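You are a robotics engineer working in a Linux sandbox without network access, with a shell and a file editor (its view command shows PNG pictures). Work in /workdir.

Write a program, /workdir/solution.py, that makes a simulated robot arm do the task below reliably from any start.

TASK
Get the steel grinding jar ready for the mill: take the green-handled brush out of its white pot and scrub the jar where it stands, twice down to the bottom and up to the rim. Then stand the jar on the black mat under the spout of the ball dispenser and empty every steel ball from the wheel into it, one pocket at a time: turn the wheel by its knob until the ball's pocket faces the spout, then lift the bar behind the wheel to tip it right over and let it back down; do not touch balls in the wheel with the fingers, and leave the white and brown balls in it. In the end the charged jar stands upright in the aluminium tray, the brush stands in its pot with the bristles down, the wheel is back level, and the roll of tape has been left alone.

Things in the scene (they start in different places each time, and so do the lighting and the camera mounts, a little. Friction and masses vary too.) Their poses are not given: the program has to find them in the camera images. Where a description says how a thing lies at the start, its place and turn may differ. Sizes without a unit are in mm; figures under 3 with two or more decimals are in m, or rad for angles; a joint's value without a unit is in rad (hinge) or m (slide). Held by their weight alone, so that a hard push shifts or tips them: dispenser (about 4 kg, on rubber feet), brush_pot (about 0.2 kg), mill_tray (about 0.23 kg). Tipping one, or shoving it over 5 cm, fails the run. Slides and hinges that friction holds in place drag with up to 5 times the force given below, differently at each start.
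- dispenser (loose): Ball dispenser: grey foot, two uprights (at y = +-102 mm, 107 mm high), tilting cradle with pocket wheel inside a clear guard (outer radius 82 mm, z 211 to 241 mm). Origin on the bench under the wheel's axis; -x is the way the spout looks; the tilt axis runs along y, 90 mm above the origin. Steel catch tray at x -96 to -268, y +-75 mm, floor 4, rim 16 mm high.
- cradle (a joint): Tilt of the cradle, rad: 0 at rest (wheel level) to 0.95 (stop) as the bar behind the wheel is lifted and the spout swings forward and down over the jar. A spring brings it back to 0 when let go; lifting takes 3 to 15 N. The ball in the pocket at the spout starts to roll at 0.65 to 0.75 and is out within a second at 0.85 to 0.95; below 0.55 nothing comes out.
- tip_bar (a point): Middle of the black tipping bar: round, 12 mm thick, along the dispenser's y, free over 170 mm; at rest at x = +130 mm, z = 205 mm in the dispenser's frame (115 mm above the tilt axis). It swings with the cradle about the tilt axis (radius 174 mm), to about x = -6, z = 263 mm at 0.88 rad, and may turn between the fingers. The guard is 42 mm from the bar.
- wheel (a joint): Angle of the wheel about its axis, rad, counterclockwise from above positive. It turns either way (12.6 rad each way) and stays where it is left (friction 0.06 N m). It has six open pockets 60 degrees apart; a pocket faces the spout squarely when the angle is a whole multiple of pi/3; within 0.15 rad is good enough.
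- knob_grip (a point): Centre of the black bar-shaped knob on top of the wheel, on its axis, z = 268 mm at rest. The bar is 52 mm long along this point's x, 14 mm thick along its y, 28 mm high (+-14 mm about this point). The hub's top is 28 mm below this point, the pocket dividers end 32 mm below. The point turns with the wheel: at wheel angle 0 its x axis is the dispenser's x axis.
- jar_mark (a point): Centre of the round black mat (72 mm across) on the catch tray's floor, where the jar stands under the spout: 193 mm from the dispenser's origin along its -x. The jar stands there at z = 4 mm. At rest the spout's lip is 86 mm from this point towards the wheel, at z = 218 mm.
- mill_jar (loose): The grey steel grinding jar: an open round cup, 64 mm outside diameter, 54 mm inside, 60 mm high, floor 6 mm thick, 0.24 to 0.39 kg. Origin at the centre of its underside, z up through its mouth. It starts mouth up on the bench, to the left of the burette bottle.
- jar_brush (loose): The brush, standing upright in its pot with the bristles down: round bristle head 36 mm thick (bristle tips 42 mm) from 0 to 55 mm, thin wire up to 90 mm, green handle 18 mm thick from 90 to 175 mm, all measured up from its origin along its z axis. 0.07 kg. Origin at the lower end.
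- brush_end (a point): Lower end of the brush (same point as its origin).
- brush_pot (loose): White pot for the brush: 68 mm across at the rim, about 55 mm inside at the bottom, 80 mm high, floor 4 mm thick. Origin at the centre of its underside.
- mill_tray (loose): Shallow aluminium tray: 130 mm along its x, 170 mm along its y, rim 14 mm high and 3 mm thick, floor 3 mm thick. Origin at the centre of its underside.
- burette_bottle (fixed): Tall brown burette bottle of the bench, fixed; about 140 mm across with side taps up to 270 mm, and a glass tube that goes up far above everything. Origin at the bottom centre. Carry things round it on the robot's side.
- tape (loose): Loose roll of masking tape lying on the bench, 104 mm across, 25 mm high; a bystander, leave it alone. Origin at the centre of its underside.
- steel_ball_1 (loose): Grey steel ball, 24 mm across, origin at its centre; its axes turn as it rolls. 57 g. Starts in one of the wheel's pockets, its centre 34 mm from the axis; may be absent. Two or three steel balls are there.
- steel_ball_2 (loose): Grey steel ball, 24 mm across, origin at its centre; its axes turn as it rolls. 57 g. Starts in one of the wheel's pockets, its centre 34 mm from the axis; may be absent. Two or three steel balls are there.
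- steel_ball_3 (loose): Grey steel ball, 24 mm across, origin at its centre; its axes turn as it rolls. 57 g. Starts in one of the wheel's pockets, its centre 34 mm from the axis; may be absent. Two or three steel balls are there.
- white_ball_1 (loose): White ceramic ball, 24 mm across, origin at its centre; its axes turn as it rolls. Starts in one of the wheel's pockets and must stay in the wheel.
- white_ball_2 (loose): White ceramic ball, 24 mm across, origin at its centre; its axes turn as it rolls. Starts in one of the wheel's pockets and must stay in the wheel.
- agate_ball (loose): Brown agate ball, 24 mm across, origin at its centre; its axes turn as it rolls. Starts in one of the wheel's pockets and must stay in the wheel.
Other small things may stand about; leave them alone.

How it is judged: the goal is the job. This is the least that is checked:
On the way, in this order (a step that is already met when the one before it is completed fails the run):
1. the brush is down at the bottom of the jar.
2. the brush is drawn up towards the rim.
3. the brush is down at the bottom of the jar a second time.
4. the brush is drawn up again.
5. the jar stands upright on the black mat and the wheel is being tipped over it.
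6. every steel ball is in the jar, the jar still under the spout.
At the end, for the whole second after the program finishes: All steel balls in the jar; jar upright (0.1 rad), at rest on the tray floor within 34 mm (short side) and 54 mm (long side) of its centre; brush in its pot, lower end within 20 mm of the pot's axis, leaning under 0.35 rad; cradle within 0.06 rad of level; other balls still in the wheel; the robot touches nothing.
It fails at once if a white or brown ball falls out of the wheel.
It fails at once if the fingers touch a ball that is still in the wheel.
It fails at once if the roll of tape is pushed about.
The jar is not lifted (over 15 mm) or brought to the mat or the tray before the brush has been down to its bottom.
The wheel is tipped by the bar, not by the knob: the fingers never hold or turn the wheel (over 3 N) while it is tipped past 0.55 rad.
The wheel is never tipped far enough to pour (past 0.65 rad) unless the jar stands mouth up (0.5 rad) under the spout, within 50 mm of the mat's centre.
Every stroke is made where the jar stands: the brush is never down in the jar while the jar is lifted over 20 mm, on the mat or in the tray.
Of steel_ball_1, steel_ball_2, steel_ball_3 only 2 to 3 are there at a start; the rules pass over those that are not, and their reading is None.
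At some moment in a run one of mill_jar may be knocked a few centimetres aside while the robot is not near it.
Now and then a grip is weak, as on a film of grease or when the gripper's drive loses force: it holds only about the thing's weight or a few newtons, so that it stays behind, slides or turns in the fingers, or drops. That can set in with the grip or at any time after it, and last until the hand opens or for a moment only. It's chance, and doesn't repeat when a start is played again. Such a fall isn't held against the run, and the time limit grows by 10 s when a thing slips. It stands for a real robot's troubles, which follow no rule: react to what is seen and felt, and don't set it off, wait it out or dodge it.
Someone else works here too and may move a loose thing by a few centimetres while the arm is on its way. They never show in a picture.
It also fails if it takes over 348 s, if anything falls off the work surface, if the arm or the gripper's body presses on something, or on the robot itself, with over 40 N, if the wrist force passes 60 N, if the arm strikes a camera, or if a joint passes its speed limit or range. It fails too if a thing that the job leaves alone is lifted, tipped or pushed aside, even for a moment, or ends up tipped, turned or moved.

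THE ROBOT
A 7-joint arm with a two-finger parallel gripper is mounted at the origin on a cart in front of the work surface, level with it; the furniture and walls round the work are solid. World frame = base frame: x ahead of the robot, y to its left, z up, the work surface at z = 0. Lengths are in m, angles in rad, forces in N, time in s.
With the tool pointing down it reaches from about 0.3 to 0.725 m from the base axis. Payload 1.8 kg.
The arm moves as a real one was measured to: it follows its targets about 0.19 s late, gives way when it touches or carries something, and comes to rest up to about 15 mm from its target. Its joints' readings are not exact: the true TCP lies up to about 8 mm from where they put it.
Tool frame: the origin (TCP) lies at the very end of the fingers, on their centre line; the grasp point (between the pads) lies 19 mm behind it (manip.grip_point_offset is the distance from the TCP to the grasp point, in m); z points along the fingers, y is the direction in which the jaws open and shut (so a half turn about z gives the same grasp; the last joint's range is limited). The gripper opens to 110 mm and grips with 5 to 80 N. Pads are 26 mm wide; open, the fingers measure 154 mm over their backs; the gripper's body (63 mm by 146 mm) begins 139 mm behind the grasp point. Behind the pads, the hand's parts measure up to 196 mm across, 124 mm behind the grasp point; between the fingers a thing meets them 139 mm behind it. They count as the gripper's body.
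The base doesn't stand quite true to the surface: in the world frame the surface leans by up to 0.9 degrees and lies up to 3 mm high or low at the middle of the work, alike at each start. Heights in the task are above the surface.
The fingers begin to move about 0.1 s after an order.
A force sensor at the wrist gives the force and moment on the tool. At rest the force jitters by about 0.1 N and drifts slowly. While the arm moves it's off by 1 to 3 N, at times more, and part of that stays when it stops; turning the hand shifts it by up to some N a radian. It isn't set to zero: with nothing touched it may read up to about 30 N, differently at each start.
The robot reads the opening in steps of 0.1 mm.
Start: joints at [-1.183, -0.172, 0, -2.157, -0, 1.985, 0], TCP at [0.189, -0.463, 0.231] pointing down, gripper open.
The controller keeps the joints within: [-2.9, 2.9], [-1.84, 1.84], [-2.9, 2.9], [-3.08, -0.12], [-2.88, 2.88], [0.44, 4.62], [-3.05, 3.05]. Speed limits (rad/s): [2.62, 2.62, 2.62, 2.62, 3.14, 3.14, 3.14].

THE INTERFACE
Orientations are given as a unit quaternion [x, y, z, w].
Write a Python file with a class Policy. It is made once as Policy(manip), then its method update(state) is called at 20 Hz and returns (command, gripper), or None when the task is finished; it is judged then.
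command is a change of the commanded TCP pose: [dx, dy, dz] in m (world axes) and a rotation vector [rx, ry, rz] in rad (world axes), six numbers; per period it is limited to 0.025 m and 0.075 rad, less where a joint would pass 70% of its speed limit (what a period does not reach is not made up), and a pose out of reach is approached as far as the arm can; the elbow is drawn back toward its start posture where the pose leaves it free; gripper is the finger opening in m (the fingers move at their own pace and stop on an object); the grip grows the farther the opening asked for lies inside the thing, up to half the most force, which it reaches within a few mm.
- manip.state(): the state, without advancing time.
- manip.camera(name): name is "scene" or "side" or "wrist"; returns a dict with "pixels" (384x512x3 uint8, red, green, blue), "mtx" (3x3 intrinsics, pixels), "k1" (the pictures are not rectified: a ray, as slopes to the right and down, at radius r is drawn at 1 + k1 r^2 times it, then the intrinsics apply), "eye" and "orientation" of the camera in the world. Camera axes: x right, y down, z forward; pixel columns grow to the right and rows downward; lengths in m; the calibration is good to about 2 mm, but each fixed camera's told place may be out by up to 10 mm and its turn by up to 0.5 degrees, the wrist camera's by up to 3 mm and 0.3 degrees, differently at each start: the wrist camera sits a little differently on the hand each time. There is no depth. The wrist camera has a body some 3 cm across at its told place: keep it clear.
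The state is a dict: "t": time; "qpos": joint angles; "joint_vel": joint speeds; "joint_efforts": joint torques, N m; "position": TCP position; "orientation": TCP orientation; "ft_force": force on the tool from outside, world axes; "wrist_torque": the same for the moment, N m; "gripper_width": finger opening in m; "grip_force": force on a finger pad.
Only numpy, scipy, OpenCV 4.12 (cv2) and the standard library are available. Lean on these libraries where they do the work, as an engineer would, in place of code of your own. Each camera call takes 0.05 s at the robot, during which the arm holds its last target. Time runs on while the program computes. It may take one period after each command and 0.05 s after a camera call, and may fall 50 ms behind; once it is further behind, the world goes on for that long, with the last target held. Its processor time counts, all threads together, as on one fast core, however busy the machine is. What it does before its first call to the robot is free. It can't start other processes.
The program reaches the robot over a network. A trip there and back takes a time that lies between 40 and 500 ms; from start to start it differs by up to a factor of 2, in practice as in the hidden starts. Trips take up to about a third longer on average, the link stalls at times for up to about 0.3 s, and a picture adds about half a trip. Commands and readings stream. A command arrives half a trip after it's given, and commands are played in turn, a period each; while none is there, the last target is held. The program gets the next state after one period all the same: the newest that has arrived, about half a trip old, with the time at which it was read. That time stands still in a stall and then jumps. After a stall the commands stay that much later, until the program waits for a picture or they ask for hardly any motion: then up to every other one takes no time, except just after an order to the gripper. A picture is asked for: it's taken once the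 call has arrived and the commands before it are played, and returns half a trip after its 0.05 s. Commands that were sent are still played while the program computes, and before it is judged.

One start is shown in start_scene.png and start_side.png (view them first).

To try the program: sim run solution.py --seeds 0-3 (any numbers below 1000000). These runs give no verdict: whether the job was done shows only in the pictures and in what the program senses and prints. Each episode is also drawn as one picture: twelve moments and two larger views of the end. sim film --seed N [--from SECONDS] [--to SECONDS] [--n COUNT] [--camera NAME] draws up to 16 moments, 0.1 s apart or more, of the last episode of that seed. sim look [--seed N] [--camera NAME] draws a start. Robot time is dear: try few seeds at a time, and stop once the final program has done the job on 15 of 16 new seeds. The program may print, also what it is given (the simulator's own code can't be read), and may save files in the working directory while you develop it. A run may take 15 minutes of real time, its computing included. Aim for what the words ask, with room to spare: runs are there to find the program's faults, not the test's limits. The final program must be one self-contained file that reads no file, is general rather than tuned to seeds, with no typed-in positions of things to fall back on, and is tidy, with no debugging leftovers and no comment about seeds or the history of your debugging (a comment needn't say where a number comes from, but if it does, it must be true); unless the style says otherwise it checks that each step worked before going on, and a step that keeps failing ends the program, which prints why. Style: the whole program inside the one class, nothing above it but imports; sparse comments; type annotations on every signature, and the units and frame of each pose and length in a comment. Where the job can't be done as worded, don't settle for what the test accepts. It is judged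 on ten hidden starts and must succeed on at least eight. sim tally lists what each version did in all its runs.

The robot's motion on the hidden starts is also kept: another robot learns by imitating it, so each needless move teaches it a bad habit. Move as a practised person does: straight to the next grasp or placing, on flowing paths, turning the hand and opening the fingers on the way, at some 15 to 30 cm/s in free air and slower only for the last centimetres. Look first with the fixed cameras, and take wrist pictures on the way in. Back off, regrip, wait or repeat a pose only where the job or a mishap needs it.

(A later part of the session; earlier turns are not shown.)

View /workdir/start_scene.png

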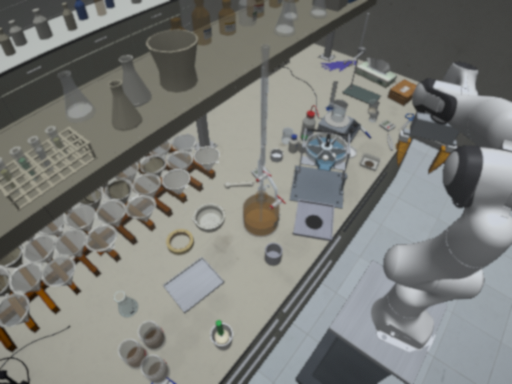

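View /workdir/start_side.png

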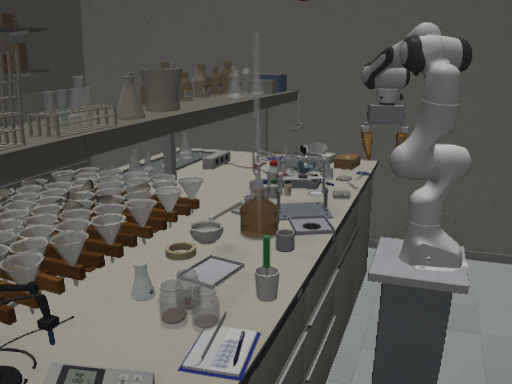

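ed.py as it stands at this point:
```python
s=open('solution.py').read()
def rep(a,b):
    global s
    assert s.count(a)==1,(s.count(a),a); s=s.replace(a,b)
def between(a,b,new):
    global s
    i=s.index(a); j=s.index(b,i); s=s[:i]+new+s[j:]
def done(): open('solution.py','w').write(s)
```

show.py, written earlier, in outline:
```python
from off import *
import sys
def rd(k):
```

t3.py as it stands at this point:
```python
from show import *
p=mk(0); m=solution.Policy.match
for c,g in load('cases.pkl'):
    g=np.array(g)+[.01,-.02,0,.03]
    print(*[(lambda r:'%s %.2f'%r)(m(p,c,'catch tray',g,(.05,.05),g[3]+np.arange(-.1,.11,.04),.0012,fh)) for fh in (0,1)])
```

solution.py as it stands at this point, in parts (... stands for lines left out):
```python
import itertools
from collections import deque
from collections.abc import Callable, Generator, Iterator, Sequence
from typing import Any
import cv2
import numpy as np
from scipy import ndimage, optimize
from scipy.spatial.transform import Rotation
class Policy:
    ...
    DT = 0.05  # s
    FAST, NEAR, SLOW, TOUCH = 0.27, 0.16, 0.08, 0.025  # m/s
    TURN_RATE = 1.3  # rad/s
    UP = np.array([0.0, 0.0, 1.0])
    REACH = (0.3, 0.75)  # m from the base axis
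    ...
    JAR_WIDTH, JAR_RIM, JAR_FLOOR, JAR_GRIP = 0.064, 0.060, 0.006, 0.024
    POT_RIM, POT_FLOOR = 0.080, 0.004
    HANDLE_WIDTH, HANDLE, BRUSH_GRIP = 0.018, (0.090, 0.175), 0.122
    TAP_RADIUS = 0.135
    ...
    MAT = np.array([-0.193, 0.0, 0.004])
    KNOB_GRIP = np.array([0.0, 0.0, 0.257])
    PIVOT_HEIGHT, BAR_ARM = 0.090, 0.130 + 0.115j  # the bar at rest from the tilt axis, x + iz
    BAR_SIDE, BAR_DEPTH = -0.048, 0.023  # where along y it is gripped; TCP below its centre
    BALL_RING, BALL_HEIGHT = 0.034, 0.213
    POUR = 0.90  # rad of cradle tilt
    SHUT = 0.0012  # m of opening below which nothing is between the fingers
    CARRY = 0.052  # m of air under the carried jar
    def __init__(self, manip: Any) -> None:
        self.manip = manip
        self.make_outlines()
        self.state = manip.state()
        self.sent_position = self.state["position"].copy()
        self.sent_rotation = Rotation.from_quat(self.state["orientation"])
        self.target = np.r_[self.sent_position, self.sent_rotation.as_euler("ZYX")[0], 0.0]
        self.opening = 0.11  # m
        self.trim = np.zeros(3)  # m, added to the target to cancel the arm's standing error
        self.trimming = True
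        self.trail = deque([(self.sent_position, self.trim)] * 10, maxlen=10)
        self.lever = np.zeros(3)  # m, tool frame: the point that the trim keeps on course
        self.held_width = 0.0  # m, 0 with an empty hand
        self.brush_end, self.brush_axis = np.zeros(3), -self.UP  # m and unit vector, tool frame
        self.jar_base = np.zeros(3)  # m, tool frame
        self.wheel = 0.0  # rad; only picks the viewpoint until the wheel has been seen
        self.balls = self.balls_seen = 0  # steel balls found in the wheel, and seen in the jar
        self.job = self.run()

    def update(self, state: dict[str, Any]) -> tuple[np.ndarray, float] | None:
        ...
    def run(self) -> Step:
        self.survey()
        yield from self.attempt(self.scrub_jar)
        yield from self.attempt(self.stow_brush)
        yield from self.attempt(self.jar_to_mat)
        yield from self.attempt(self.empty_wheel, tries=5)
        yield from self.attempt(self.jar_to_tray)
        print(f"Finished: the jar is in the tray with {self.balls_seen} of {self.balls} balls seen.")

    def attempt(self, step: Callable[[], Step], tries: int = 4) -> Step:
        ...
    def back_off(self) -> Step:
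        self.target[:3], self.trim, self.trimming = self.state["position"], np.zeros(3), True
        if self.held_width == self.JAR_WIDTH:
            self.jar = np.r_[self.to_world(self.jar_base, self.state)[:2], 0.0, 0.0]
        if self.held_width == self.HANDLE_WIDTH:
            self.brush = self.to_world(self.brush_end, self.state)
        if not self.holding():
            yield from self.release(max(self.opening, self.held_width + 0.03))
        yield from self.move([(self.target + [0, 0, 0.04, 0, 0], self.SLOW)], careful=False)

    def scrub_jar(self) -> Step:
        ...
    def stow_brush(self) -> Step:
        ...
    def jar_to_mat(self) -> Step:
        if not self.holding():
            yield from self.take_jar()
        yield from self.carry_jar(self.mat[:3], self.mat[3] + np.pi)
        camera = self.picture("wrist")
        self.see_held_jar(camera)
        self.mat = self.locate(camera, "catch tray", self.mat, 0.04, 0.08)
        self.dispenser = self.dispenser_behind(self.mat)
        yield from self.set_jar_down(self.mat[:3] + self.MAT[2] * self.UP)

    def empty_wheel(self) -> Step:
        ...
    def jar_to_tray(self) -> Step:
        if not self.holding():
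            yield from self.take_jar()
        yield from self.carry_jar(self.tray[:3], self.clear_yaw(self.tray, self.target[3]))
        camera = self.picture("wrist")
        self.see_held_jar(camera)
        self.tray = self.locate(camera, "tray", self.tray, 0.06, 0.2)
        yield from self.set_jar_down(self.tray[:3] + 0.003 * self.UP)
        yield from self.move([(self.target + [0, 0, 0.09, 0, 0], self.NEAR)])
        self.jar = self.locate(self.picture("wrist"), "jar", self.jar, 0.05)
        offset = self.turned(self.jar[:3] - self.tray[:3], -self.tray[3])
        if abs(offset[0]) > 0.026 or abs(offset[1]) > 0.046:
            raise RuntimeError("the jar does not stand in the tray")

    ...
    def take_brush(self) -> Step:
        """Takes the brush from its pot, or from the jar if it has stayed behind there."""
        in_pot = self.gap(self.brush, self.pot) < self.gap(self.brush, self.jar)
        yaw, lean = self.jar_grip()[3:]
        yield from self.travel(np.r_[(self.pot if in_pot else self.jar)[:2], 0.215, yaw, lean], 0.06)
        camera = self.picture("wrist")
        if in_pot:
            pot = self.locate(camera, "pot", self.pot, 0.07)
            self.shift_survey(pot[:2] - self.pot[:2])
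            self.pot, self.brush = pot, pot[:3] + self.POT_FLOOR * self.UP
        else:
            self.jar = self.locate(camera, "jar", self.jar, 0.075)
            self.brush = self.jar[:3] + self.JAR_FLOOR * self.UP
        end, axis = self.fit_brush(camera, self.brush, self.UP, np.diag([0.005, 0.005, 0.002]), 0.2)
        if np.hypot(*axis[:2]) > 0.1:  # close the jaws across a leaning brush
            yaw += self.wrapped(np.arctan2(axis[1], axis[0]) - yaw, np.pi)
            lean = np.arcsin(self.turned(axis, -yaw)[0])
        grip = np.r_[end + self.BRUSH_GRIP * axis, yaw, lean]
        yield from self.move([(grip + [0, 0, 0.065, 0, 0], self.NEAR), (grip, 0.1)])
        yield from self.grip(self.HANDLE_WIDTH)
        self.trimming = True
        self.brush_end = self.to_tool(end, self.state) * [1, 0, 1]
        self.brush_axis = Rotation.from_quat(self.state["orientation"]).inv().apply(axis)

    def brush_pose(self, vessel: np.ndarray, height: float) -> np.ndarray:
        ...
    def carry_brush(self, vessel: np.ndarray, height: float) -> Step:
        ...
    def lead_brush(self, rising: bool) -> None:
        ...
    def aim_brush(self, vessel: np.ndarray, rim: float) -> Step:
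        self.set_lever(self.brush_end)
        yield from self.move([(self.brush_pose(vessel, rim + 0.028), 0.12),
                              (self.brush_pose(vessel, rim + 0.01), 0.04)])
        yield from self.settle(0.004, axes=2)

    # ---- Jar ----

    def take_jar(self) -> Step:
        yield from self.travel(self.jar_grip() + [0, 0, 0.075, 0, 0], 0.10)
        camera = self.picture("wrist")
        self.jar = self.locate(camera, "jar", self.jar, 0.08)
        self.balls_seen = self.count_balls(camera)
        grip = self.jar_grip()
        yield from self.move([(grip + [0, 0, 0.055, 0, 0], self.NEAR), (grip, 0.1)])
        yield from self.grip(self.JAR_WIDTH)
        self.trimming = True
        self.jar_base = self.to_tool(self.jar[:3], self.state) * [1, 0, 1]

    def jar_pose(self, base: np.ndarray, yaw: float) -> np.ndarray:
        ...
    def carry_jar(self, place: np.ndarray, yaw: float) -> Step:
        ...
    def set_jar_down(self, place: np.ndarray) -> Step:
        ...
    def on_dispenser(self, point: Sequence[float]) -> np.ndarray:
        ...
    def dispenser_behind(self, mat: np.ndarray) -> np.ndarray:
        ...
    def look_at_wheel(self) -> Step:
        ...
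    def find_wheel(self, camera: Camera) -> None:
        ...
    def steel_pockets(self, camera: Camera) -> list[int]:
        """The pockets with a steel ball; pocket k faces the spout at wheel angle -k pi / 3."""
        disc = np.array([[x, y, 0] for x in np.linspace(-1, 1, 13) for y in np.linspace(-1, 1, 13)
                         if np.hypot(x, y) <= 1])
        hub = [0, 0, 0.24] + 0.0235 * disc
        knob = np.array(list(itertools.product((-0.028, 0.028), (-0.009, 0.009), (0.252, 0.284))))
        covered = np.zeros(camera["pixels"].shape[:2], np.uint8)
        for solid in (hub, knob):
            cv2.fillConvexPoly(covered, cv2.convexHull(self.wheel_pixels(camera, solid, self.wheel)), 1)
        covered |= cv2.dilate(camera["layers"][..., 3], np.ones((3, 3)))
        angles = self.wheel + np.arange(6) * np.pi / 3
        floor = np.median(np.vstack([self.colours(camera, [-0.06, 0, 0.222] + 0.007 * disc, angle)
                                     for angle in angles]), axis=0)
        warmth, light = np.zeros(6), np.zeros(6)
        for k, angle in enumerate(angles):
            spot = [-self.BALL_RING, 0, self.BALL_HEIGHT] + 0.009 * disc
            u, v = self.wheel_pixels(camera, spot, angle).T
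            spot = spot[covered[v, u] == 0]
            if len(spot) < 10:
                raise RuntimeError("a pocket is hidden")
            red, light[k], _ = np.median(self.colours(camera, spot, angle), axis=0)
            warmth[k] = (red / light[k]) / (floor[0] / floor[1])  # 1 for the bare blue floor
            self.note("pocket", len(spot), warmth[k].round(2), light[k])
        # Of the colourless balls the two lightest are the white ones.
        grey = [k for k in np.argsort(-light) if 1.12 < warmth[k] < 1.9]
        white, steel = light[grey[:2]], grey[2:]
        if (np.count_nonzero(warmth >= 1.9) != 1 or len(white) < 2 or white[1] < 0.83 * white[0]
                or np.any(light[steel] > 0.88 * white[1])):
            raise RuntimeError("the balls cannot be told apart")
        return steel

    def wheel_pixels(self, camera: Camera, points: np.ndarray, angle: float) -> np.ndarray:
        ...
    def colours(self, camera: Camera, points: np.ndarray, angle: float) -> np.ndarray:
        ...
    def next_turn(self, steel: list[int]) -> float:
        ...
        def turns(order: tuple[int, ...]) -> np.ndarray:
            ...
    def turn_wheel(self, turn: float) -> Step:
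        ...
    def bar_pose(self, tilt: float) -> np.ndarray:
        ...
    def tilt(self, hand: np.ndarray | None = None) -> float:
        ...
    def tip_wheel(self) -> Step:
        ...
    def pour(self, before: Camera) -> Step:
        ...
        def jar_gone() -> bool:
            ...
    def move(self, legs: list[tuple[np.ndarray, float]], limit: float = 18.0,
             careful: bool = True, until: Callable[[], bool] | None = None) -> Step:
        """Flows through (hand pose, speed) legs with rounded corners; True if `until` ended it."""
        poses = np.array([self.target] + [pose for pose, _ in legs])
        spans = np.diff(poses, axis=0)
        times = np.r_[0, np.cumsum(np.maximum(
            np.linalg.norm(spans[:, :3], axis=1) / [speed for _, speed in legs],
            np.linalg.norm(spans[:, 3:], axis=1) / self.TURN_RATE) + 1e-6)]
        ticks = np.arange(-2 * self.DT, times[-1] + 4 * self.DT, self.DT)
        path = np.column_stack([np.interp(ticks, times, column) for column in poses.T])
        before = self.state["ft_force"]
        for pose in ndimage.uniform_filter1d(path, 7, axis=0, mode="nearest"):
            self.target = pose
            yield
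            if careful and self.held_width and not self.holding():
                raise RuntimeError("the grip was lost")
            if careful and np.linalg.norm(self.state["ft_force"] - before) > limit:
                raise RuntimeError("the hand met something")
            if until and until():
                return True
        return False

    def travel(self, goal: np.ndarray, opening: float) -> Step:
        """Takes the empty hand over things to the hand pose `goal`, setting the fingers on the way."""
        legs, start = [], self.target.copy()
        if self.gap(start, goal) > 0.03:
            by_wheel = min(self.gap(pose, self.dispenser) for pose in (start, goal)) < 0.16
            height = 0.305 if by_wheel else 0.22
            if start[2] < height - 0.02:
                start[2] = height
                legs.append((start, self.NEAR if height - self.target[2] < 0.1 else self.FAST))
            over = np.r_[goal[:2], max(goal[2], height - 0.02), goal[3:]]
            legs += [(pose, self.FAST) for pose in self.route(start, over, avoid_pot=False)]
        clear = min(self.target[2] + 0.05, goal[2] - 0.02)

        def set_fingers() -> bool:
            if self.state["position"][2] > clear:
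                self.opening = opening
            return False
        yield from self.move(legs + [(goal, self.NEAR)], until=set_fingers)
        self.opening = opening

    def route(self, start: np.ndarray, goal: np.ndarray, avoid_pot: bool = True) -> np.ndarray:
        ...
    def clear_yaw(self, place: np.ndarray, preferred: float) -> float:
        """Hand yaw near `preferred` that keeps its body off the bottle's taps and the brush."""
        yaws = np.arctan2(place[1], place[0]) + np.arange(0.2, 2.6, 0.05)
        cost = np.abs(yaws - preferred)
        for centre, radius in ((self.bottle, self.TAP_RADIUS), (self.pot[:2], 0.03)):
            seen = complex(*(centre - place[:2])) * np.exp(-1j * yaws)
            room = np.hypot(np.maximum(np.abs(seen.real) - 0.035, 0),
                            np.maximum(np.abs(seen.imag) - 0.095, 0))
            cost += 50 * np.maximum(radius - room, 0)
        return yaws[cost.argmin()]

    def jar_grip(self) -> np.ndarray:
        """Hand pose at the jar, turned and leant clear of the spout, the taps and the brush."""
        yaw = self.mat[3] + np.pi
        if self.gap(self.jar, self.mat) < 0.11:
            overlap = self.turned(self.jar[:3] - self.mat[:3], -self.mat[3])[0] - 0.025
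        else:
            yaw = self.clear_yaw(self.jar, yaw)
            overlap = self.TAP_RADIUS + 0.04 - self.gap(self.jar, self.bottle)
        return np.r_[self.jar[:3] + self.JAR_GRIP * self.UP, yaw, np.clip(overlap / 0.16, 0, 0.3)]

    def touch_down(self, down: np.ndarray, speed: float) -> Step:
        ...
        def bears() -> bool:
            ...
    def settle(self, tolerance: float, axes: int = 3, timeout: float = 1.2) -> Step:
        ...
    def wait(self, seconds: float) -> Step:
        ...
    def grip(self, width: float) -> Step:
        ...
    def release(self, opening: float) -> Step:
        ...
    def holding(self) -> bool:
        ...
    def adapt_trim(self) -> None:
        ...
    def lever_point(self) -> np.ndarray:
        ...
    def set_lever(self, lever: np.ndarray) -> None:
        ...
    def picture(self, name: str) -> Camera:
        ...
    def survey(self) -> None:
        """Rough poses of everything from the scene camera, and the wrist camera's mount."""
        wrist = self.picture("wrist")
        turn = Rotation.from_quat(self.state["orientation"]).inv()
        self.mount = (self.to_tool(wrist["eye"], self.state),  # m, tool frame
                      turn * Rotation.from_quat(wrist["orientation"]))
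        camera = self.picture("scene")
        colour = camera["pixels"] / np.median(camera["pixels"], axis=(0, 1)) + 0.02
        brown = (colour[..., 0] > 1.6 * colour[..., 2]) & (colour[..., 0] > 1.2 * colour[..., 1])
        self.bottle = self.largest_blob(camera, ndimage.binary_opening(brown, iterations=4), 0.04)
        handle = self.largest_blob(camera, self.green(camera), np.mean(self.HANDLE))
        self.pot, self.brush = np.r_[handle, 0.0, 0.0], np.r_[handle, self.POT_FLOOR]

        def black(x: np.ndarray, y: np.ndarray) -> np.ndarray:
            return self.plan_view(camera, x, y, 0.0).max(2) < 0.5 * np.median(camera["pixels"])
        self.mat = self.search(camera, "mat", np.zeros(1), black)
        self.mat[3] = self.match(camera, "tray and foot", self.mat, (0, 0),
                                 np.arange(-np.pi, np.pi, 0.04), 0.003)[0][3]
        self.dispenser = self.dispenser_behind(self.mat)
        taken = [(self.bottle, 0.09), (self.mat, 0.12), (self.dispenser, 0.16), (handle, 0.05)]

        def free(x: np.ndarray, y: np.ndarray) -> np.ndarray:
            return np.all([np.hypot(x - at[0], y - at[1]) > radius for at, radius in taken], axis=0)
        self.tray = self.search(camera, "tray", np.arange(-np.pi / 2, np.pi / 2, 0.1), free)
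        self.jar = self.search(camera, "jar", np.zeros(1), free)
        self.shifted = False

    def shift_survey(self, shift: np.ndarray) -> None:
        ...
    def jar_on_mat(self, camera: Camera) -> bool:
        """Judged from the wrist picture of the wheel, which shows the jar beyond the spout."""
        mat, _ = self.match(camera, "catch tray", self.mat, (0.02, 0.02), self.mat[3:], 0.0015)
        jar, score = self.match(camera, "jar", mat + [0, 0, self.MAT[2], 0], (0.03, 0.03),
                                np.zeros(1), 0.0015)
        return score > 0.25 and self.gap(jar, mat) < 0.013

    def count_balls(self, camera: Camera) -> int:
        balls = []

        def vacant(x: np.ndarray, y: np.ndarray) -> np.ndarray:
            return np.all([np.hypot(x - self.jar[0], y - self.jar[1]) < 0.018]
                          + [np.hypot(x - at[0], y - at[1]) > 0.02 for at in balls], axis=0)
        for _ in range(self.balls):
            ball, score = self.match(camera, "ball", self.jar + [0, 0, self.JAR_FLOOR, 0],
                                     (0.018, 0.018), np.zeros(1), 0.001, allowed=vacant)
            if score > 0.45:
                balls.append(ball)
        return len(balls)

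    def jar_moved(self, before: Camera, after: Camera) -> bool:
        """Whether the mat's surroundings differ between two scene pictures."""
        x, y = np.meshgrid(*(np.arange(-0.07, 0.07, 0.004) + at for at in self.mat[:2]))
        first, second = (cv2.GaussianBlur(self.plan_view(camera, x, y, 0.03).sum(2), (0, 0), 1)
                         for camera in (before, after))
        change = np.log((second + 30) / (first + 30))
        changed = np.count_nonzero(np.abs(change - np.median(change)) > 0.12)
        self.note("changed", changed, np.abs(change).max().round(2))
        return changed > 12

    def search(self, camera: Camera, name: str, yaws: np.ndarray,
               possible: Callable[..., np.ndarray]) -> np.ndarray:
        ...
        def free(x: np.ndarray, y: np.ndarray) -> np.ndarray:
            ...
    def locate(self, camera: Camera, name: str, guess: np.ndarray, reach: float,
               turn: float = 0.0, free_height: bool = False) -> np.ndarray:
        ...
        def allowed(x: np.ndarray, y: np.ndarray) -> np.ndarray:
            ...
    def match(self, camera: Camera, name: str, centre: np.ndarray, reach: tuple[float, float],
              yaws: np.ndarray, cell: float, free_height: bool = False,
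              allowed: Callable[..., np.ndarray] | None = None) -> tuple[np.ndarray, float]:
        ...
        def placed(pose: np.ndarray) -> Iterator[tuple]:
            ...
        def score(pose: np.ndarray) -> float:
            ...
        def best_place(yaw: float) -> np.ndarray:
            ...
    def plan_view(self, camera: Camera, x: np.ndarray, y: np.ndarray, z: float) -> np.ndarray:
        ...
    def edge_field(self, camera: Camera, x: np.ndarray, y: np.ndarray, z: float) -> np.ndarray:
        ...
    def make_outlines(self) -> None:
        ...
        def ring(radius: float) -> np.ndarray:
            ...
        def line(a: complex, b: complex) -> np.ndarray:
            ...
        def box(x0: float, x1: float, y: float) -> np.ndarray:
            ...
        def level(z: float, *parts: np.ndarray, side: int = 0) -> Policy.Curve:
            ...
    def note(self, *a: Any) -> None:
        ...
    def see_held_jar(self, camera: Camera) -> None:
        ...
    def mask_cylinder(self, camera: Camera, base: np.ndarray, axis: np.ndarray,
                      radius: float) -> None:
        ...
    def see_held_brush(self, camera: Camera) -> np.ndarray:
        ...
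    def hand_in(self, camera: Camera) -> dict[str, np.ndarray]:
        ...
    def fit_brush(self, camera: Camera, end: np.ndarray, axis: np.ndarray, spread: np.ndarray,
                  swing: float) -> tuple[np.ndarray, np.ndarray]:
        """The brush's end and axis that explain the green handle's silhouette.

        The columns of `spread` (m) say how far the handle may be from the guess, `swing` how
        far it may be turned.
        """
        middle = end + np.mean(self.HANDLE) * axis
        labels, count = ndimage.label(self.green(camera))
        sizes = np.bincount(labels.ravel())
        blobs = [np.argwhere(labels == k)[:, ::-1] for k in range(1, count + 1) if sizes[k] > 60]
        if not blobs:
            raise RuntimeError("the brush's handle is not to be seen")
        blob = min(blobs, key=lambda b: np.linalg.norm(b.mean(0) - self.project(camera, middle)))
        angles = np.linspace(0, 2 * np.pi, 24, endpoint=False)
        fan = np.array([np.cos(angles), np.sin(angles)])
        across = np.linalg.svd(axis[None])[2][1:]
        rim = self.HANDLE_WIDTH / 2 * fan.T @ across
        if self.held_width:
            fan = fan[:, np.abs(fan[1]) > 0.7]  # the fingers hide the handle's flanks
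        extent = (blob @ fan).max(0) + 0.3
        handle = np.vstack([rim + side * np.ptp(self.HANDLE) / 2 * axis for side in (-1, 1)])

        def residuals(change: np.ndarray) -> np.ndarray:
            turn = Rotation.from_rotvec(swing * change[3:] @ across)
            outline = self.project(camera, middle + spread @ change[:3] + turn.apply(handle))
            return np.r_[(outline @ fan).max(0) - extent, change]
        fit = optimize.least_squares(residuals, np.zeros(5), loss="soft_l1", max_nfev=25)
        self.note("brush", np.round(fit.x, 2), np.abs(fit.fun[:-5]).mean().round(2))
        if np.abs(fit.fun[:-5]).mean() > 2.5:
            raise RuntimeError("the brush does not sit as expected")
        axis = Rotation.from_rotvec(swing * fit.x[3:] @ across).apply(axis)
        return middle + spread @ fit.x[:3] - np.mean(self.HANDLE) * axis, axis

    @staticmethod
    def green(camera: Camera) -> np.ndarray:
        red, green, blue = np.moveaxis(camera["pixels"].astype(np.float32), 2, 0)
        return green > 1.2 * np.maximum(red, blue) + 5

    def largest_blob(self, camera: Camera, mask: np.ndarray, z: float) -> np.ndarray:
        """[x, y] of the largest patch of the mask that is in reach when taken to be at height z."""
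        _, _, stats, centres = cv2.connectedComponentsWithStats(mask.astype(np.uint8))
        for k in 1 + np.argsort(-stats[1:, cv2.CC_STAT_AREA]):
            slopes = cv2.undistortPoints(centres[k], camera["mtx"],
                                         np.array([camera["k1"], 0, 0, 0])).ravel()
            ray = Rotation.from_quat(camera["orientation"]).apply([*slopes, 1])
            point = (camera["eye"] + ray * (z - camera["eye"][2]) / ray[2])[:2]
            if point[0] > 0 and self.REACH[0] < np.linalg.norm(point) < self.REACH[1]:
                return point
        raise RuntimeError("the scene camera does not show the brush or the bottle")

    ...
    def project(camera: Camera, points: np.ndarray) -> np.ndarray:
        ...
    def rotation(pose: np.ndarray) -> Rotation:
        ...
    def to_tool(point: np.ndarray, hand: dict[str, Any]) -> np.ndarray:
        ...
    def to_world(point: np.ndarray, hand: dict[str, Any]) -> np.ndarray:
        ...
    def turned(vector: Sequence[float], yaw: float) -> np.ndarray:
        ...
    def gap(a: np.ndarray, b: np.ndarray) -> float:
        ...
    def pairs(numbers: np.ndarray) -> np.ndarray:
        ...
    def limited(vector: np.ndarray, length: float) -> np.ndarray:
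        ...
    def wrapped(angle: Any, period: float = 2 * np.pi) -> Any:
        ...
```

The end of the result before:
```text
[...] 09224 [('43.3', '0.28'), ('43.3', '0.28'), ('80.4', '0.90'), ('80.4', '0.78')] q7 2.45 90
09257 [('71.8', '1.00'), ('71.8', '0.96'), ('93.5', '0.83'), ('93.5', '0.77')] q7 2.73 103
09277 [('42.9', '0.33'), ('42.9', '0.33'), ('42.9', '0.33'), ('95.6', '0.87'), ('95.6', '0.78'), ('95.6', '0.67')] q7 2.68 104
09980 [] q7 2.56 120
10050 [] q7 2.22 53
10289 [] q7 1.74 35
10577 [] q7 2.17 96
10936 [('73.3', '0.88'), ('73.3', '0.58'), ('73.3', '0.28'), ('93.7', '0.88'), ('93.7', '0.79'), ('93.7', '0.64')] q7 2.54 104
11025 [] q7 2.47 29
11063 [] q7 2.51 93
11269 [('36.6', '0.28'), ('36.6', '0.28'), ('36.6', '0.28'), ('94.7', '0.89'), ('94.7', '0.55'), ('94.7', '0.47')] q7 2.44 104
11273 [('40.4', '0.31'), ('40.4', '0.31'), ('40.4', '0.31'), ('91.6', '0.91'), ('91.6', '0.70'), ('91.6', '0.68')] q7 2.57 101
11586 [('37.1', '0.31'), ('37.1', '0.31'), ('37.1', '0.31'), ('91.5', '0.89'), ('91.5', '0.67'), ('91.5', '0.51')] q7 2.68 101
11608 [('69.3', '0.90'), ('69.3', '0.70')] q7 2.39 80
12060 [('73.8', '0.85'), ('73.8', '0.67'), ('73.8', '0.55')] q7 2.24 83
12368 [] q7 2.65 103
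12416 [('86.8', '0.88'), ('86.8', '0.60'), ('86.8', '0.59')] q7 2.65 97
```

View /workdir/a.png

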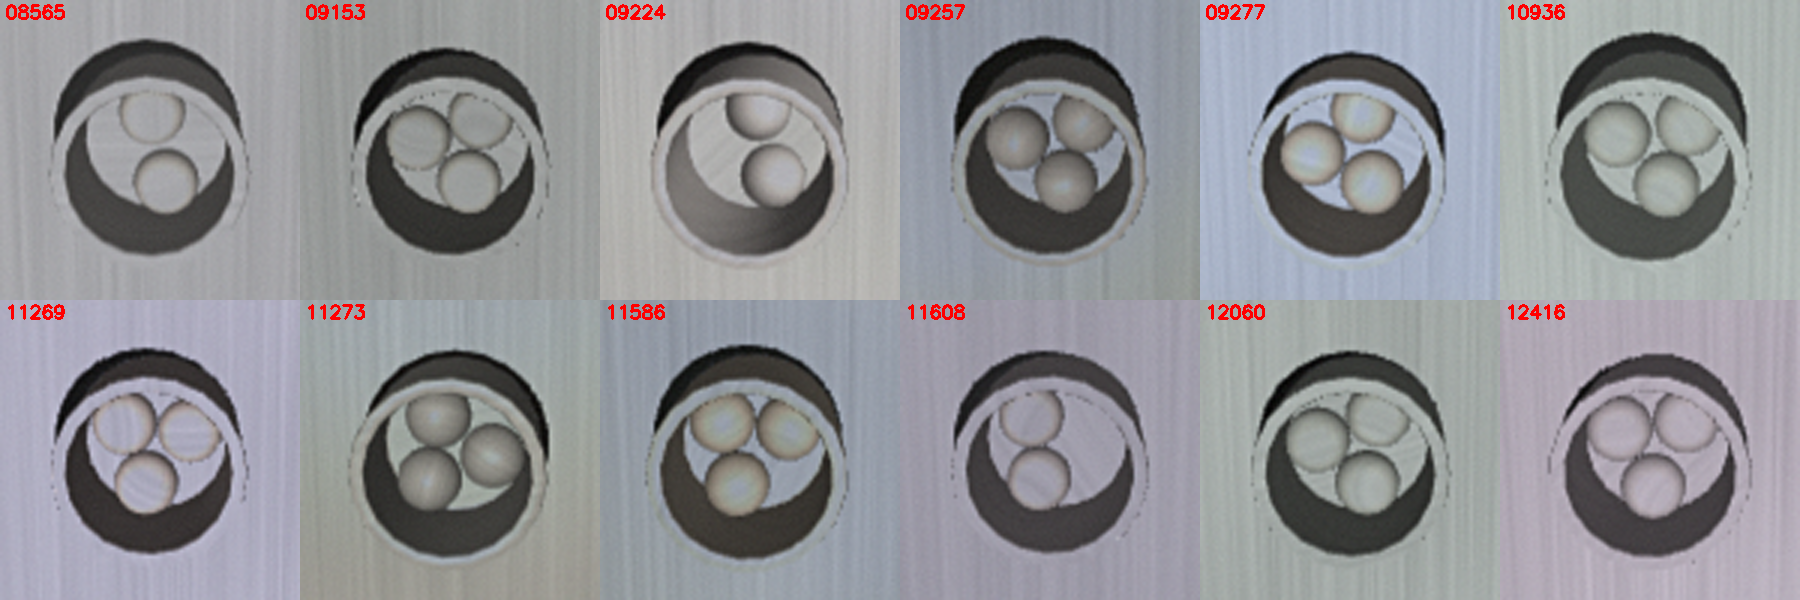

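```bash
cd /workdir && cp solution.py d/v_ctx1.py && grep -n "note\|def backed\|0.2, 2.6" solution.py; wc -l solution.py; awk 'length>100{print FILENAME": "FNR": "length}' solution.py
```

```text
352:            self.note("pocket", len(spot), warmth[k].round(2), light[k])
519:        yaws = np.arctan2(place[1], place[0]) + np.arange(0.2, 2.6, 0.05)
680:        self.note("changed", changed, np.abs(change).max().round(2))
818:    def note(self, *a: Any) -> None:
887:        self.note("brush", np.round(fit.x, 2), np.abs(fit.fun[:-5]).mean().round(2))
951 solution.py
solution.py: 97: 101
solution.py: 213: 101
solution.py: 338: 104
solution.py: 475: 103
```

```bash
cd /workdir && cat > e1.py <<'E'
from ed import *
import ed
# green handle in shade
rep('''        labels, count = ndimage.label(self.green(camera))
        sizes = np.bincount(labels.ravel())
        blobs = [np.argwhere(labels == k)[:, ::-1] for k in range(1, count + 1) if sizes[k] > 60]
''','''        # The handle's shaded side is only faintly green; it serves to join the clear parts.
        clear = self.green(camera["pixels"], 1.2, 5)
        faint = self.green(cv2.blur(camera["pixels"], (3, 3)), 1.13, 2)
        labels = ndimage.label(clear | faint)[0] * clear
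        large = 1 + np.flatnonzero(np.bincount(labels.ravel())[1:] > 60)
        blobs = [np.argwhere(labels == k)[:, ::-1] for k in large]
''')
between('    def green(camera','    def largest_blob','''    def green(pixels: np.ndarray, ratio: float, margin: float) -> np.ndarray:
        return pixels[..., 1] > ratio * np.maximum(pixels[..., 0], pixels[..., 2]) + margin

''')
rep('''handle = self.largest_blob(camera, self.green(camera), np.mean(self.HANDLE))''',
    '''handle = self.largest_blob(camera, self.green(camera["pixels"], 1.2, 5),
                                   np.mean(self.HANDLE))''')
# hand clear of the bottle
between('        yaws = np.arctan2(place[1], place[0])','        return yaws[cost','''        yaws = np.arctan2(place[1], place[0]) + np.arange(0.2, 2.86, 0.05)
        cost = np.abs(yaws - preferred)
        # m: the obstacle's centre and radius, and how far the hand reaches ahead at its height
        for centre, radius, front in ((self.bottle, self.TAP_RADIUS, 0.095),
                                      (self.pot[:2], 0.03, 0.035)):
            seen = complex(*(centre - place[:2])) * np.exp(-1j * yaws)
            room = np.hypot(seen.real - seen.real.clip(-0.035, front),
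                            seen.imag - seen.imag.clip(-0.095, 0.095))
            cost += 50 * np.maximum(radius - room, 0)
''')
rep('self.gap(self.jar, self.mat) < 0.11','self.gap(self.jar, self.mat) < 0.09')
rep('''        return np.r_[self.jar[:3] + self.JAR_GRIP * self.UP, yaw, np.clip(overlap / 0.16, 0, 0.3)]
''','''        return np.r_[self.jar[:3] + self.JAR_GRIP * self.UP, yaw, np.clip(overlap / 0.16, 0, 0.45)]

    def backed(self, pose: np.ndarray, rise: float) -> np.ndarray:
        """The hand pose drawn back along its fingers until it is `rise` higher."""
        fingers = self.rotation(pose).apply(self.UP)
        return pose + np.r_[rise * fingers / fingers[2], 0, 0]
''')
between('    def take_jar(','        yield from self.grip(self.JAR_WIDTH)','''    def take_jar(self, balls: int = 0) -> Step:
        """Grips the jar, having seen that it holds `balls` steel balls if its floor is in view."""
        yield from self.travel(self.backed(self.jar_grip(), 0.075), 0.10)
        camera = self.picture("wrist")
        self.jar = self.locate(camera, "jar", self.jar, 0.08)
        if self.target[4] < 0.1 and (seen := self.count_balls(camera, balls)) < balls:
            raise RuntimeError(f"only {seen} of the {balls} steel balls are seen in the jar")
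        grip = self.jar_grip()
        yield from self.move([(self.backed(grip, 0.055), self.NEAR), (grip, 0.1)])
''')
rep('''            yield from self.take_jar()
        yield from self.carry_jar(self.tray''','''            yield from self.take_jar(self.balls)
        yield from self.carry_jar(self.tray''')
rep('def count_balls(self, camera: Camera) -> int:','def count_balls(self, camera: Camera, most: int) -> int:')
rep('for _ in range(self.balls):','for _ in range(most):')
rep('if score > 0.45:','if score > 0.37:')
rep('self.balls = self.balls_seen = 0  # steel balls found in the wheel, and seen in the jar','self.balls = 0  # steel balls found in the wheel')
rep('print(f"Finished: the jar is in the tray with {self.balls_seen} of {self.balls} balls seen.")','print(f"Finished: the jar stands in the tray, charged with {self.balls} steel balls.")')
rep('over = np.r_[goal[:2], max(goal[2], height - 0.02), goal[3:]]','over = self.backed(goal, max(0.0, height - 0.02 - goal[2]))')
rep('yield from self.move([(self.target + [0, 0, 0.04, 0, 0], self.SLOW)], careful=False)','yield from self.move([(self.backed(self.target, 0.04), self.SLOW)], careful=False)')
rep('''        for pose in ndimage.uniform_filter1d(path, 7, axis=0, mode="nearest"):
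''','''        path = ndimage.uniform_filter1d(path, 7, axis=0, mode="nearest")
        for tick, pose in enumerate(path):
''')
rep('''                raise RuntimeError("the hand met something")
''','''                # The arm is some periods behind its target: retrace the way from there.
                for self.target in path[np.arange(tick - 8, tick - 20, -1).clip(max(0, tick - 15))]:
                    yield
                raise RuntimeError("the hand met something")
''')
rep('''                for self.target in path[np.arange(tick - 8, tick - 20, -1).clip(max(0, tick - 15))]:
                    yield
''','''                for earlier in range(tick - 8, tick - 16, -1):
                    self.target = path[max(earlier, 0)]
                    yield
                yield from self.wait(0.3)
''')
# notes
rep('''            self.note("pocket", len(spot), warmth[k].round(2), light[k])\n''','')
rep('''        changed = np.count_nonzero(np.abs(change - np.median(change)) > 0.12)
        self.note("changed", changed, np.abs(change).max().round(2))
        return changed > 12
''','''        return np.count_nonzero(np.abs(change - np.median(change)) > 0.12) > 12
''')
rep('''    def note(self, *a: Any) -> None:
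        pass

''','')
rep('''        self.note("brush", np.round(fit.x, 2), np.abs(fit.fun[:-5]).mean().round(2))\n''','')
# long lines
rep('''        yield from self.travel(np.r_[(self.pot if in_pot else self.jar)[:2], 0.215, yaw, lean], 0.06)
''','''        vessel = self.pot if in_pot else self.jar
        yield from self.travel(np.r_[vessel[:2], 0.215, yaw, lean], 0.06)
''')
rep('''            cv2.fillConvexPoly(covered, cv2.convexHull(self.wheel_pixels(camera, solid, self.wheel)), 1)
''','''            outline = cv2.convexHull(self.wheel_pixels(camera, solid, self.wheel))
            cv2.fillConvexPoly(covered, outline, 1)
''')
rep('"""Takes the empty hand over things to the hand pose `goal`, setting the fingers on the way."""','"""Takes the empty hand over things to the hand pose `goal`, opening it on the way."""')
# attributes
rep('''        self.wheel = 0.0  #''','''        self.mount = np.zeros(3), Rotation.identity()  # the wrist camera; m, tool frame
        self.jar, self.pot, self.tray, self.mat, self.dispenser = np.zeros((5, 4))  # poses
        self.brush = np.zeros(3)  # m, its lower end when it was last out of the hand
        self.bottle = np.zeros(2)  # m, x and y of its axis
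        self.shifted = False  # whether the survey has been corrected by a wrist picture
        self.wheel = 0.0  #''')
rep('''        self.jar = self.search(camera, "jar", np.zeros(1), free)
        self.shifted = False
''','''        self.jar = self.search(camera, "jar", np.zeros(1), free)
''')
rep('''(self.to_tool(wrist["eye"], self.state),  # m, tool frame''','''(self.to_tool(wrist["eye"], self.state),''')
rep('''        self.sent_position = self.state["position"].copy()
''','''        self.sent_position = self.state["position"].copy()  # m, the TCP as commanded so far
''')
rep('''as_euler("ZYX")[0], 0.0]
''','''as_euler("ZYX")[0], 0.0]
''')
rep('''        self.trail = deque(''','''        # m: where the lever point was sent in the last periods, and with which trim
        self.trail = deque(''')
done()
E
python3 e1.py && awk 'length>100{print FNR": "length}' solution.py; python3 -m pyflakes solution.py 2>&1 | head
cat > t3.py <<'E'
from show import *
p=mk(); p.survey()
print(p.bottle,p.mat)
p.mat=np.array([.41,-.16,0,-1.07]); p.pot=np.array([.45,.38,0,0])
for j in ([.4626,-.0288],[.45,.015],[.48,-.02],[.5,.05],[.52,.1],[.56,.1],[.42,.2],[.44,-.05]):
    p.jar=np.r_[j,0,0]; print(j,p.jar_grip(),p.backed(p.jar_grip(),.075)[:3])
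L,P,T=rd('10289')
pot=P[2]['fits'][1][1]
print(p.fit_brush(P[2],pot[:3]+[0,0,.004],p.UP,np.diag([.005,.005,.002]),.2))
E
python3 t3.py
```

```text
    mat [ 0.4272 -0.2207  0.      0.    ] 0.89 t 0.02
    tray and foot [ 0.4241 -0.22    0.     -1.5179] 0.52 t 0.03
    tray [0.5178 0.3864 0.     0.0343] 0.69 t 0.44
    jar [0.4093 0.2214 0.     0.    ] 0.65 t 0.03
[ 0.567  -0.0175] [ 0.4272 -0.2207  0.     -1.5179]
[0.4626, -0.0288] [ 0.4626 -0.0288  0.024   2.7878  0.4377] [ 0.4297 -0.0166  0.099 ]
[0.45, 0.015] [0.45   0.015  0.024  2.6833 0.3352] [0.4266 0.0266 0.099 ]
[0.48, -0.02] [ 0.48   -0.02    0.024   2.8084  0.45  ] [ 0.4458 -0.0081  0.099 ]
[0.5, 0.05] [0.5    0.05   0.024  2.1497 0.45  ] [0.4802 0.0803 0.099 ]
[0.52, 0.1] [0.52   0.1    0.024  2.04   0.3032] [0.5094 0.1209 0.099 ]
[0.56, 0.1] [0.56   0.1    0.024  1.7767 0.3583] [0.5543 0.1275 0.099 ]
[0.42, 0.2] [0.42   0.2    0.024  2.0944 0.    ] [0.42  0.2   0.099]
[0.44, -0.05] [ 0.44   -0.05    0.024   2.7368  0.2747] [ 0.4206 -0.0417  0.099 ]
(array([0.4035, 0.3393, 0.0036]), array([-0.0218,  0.0125,  0.9997]))
```

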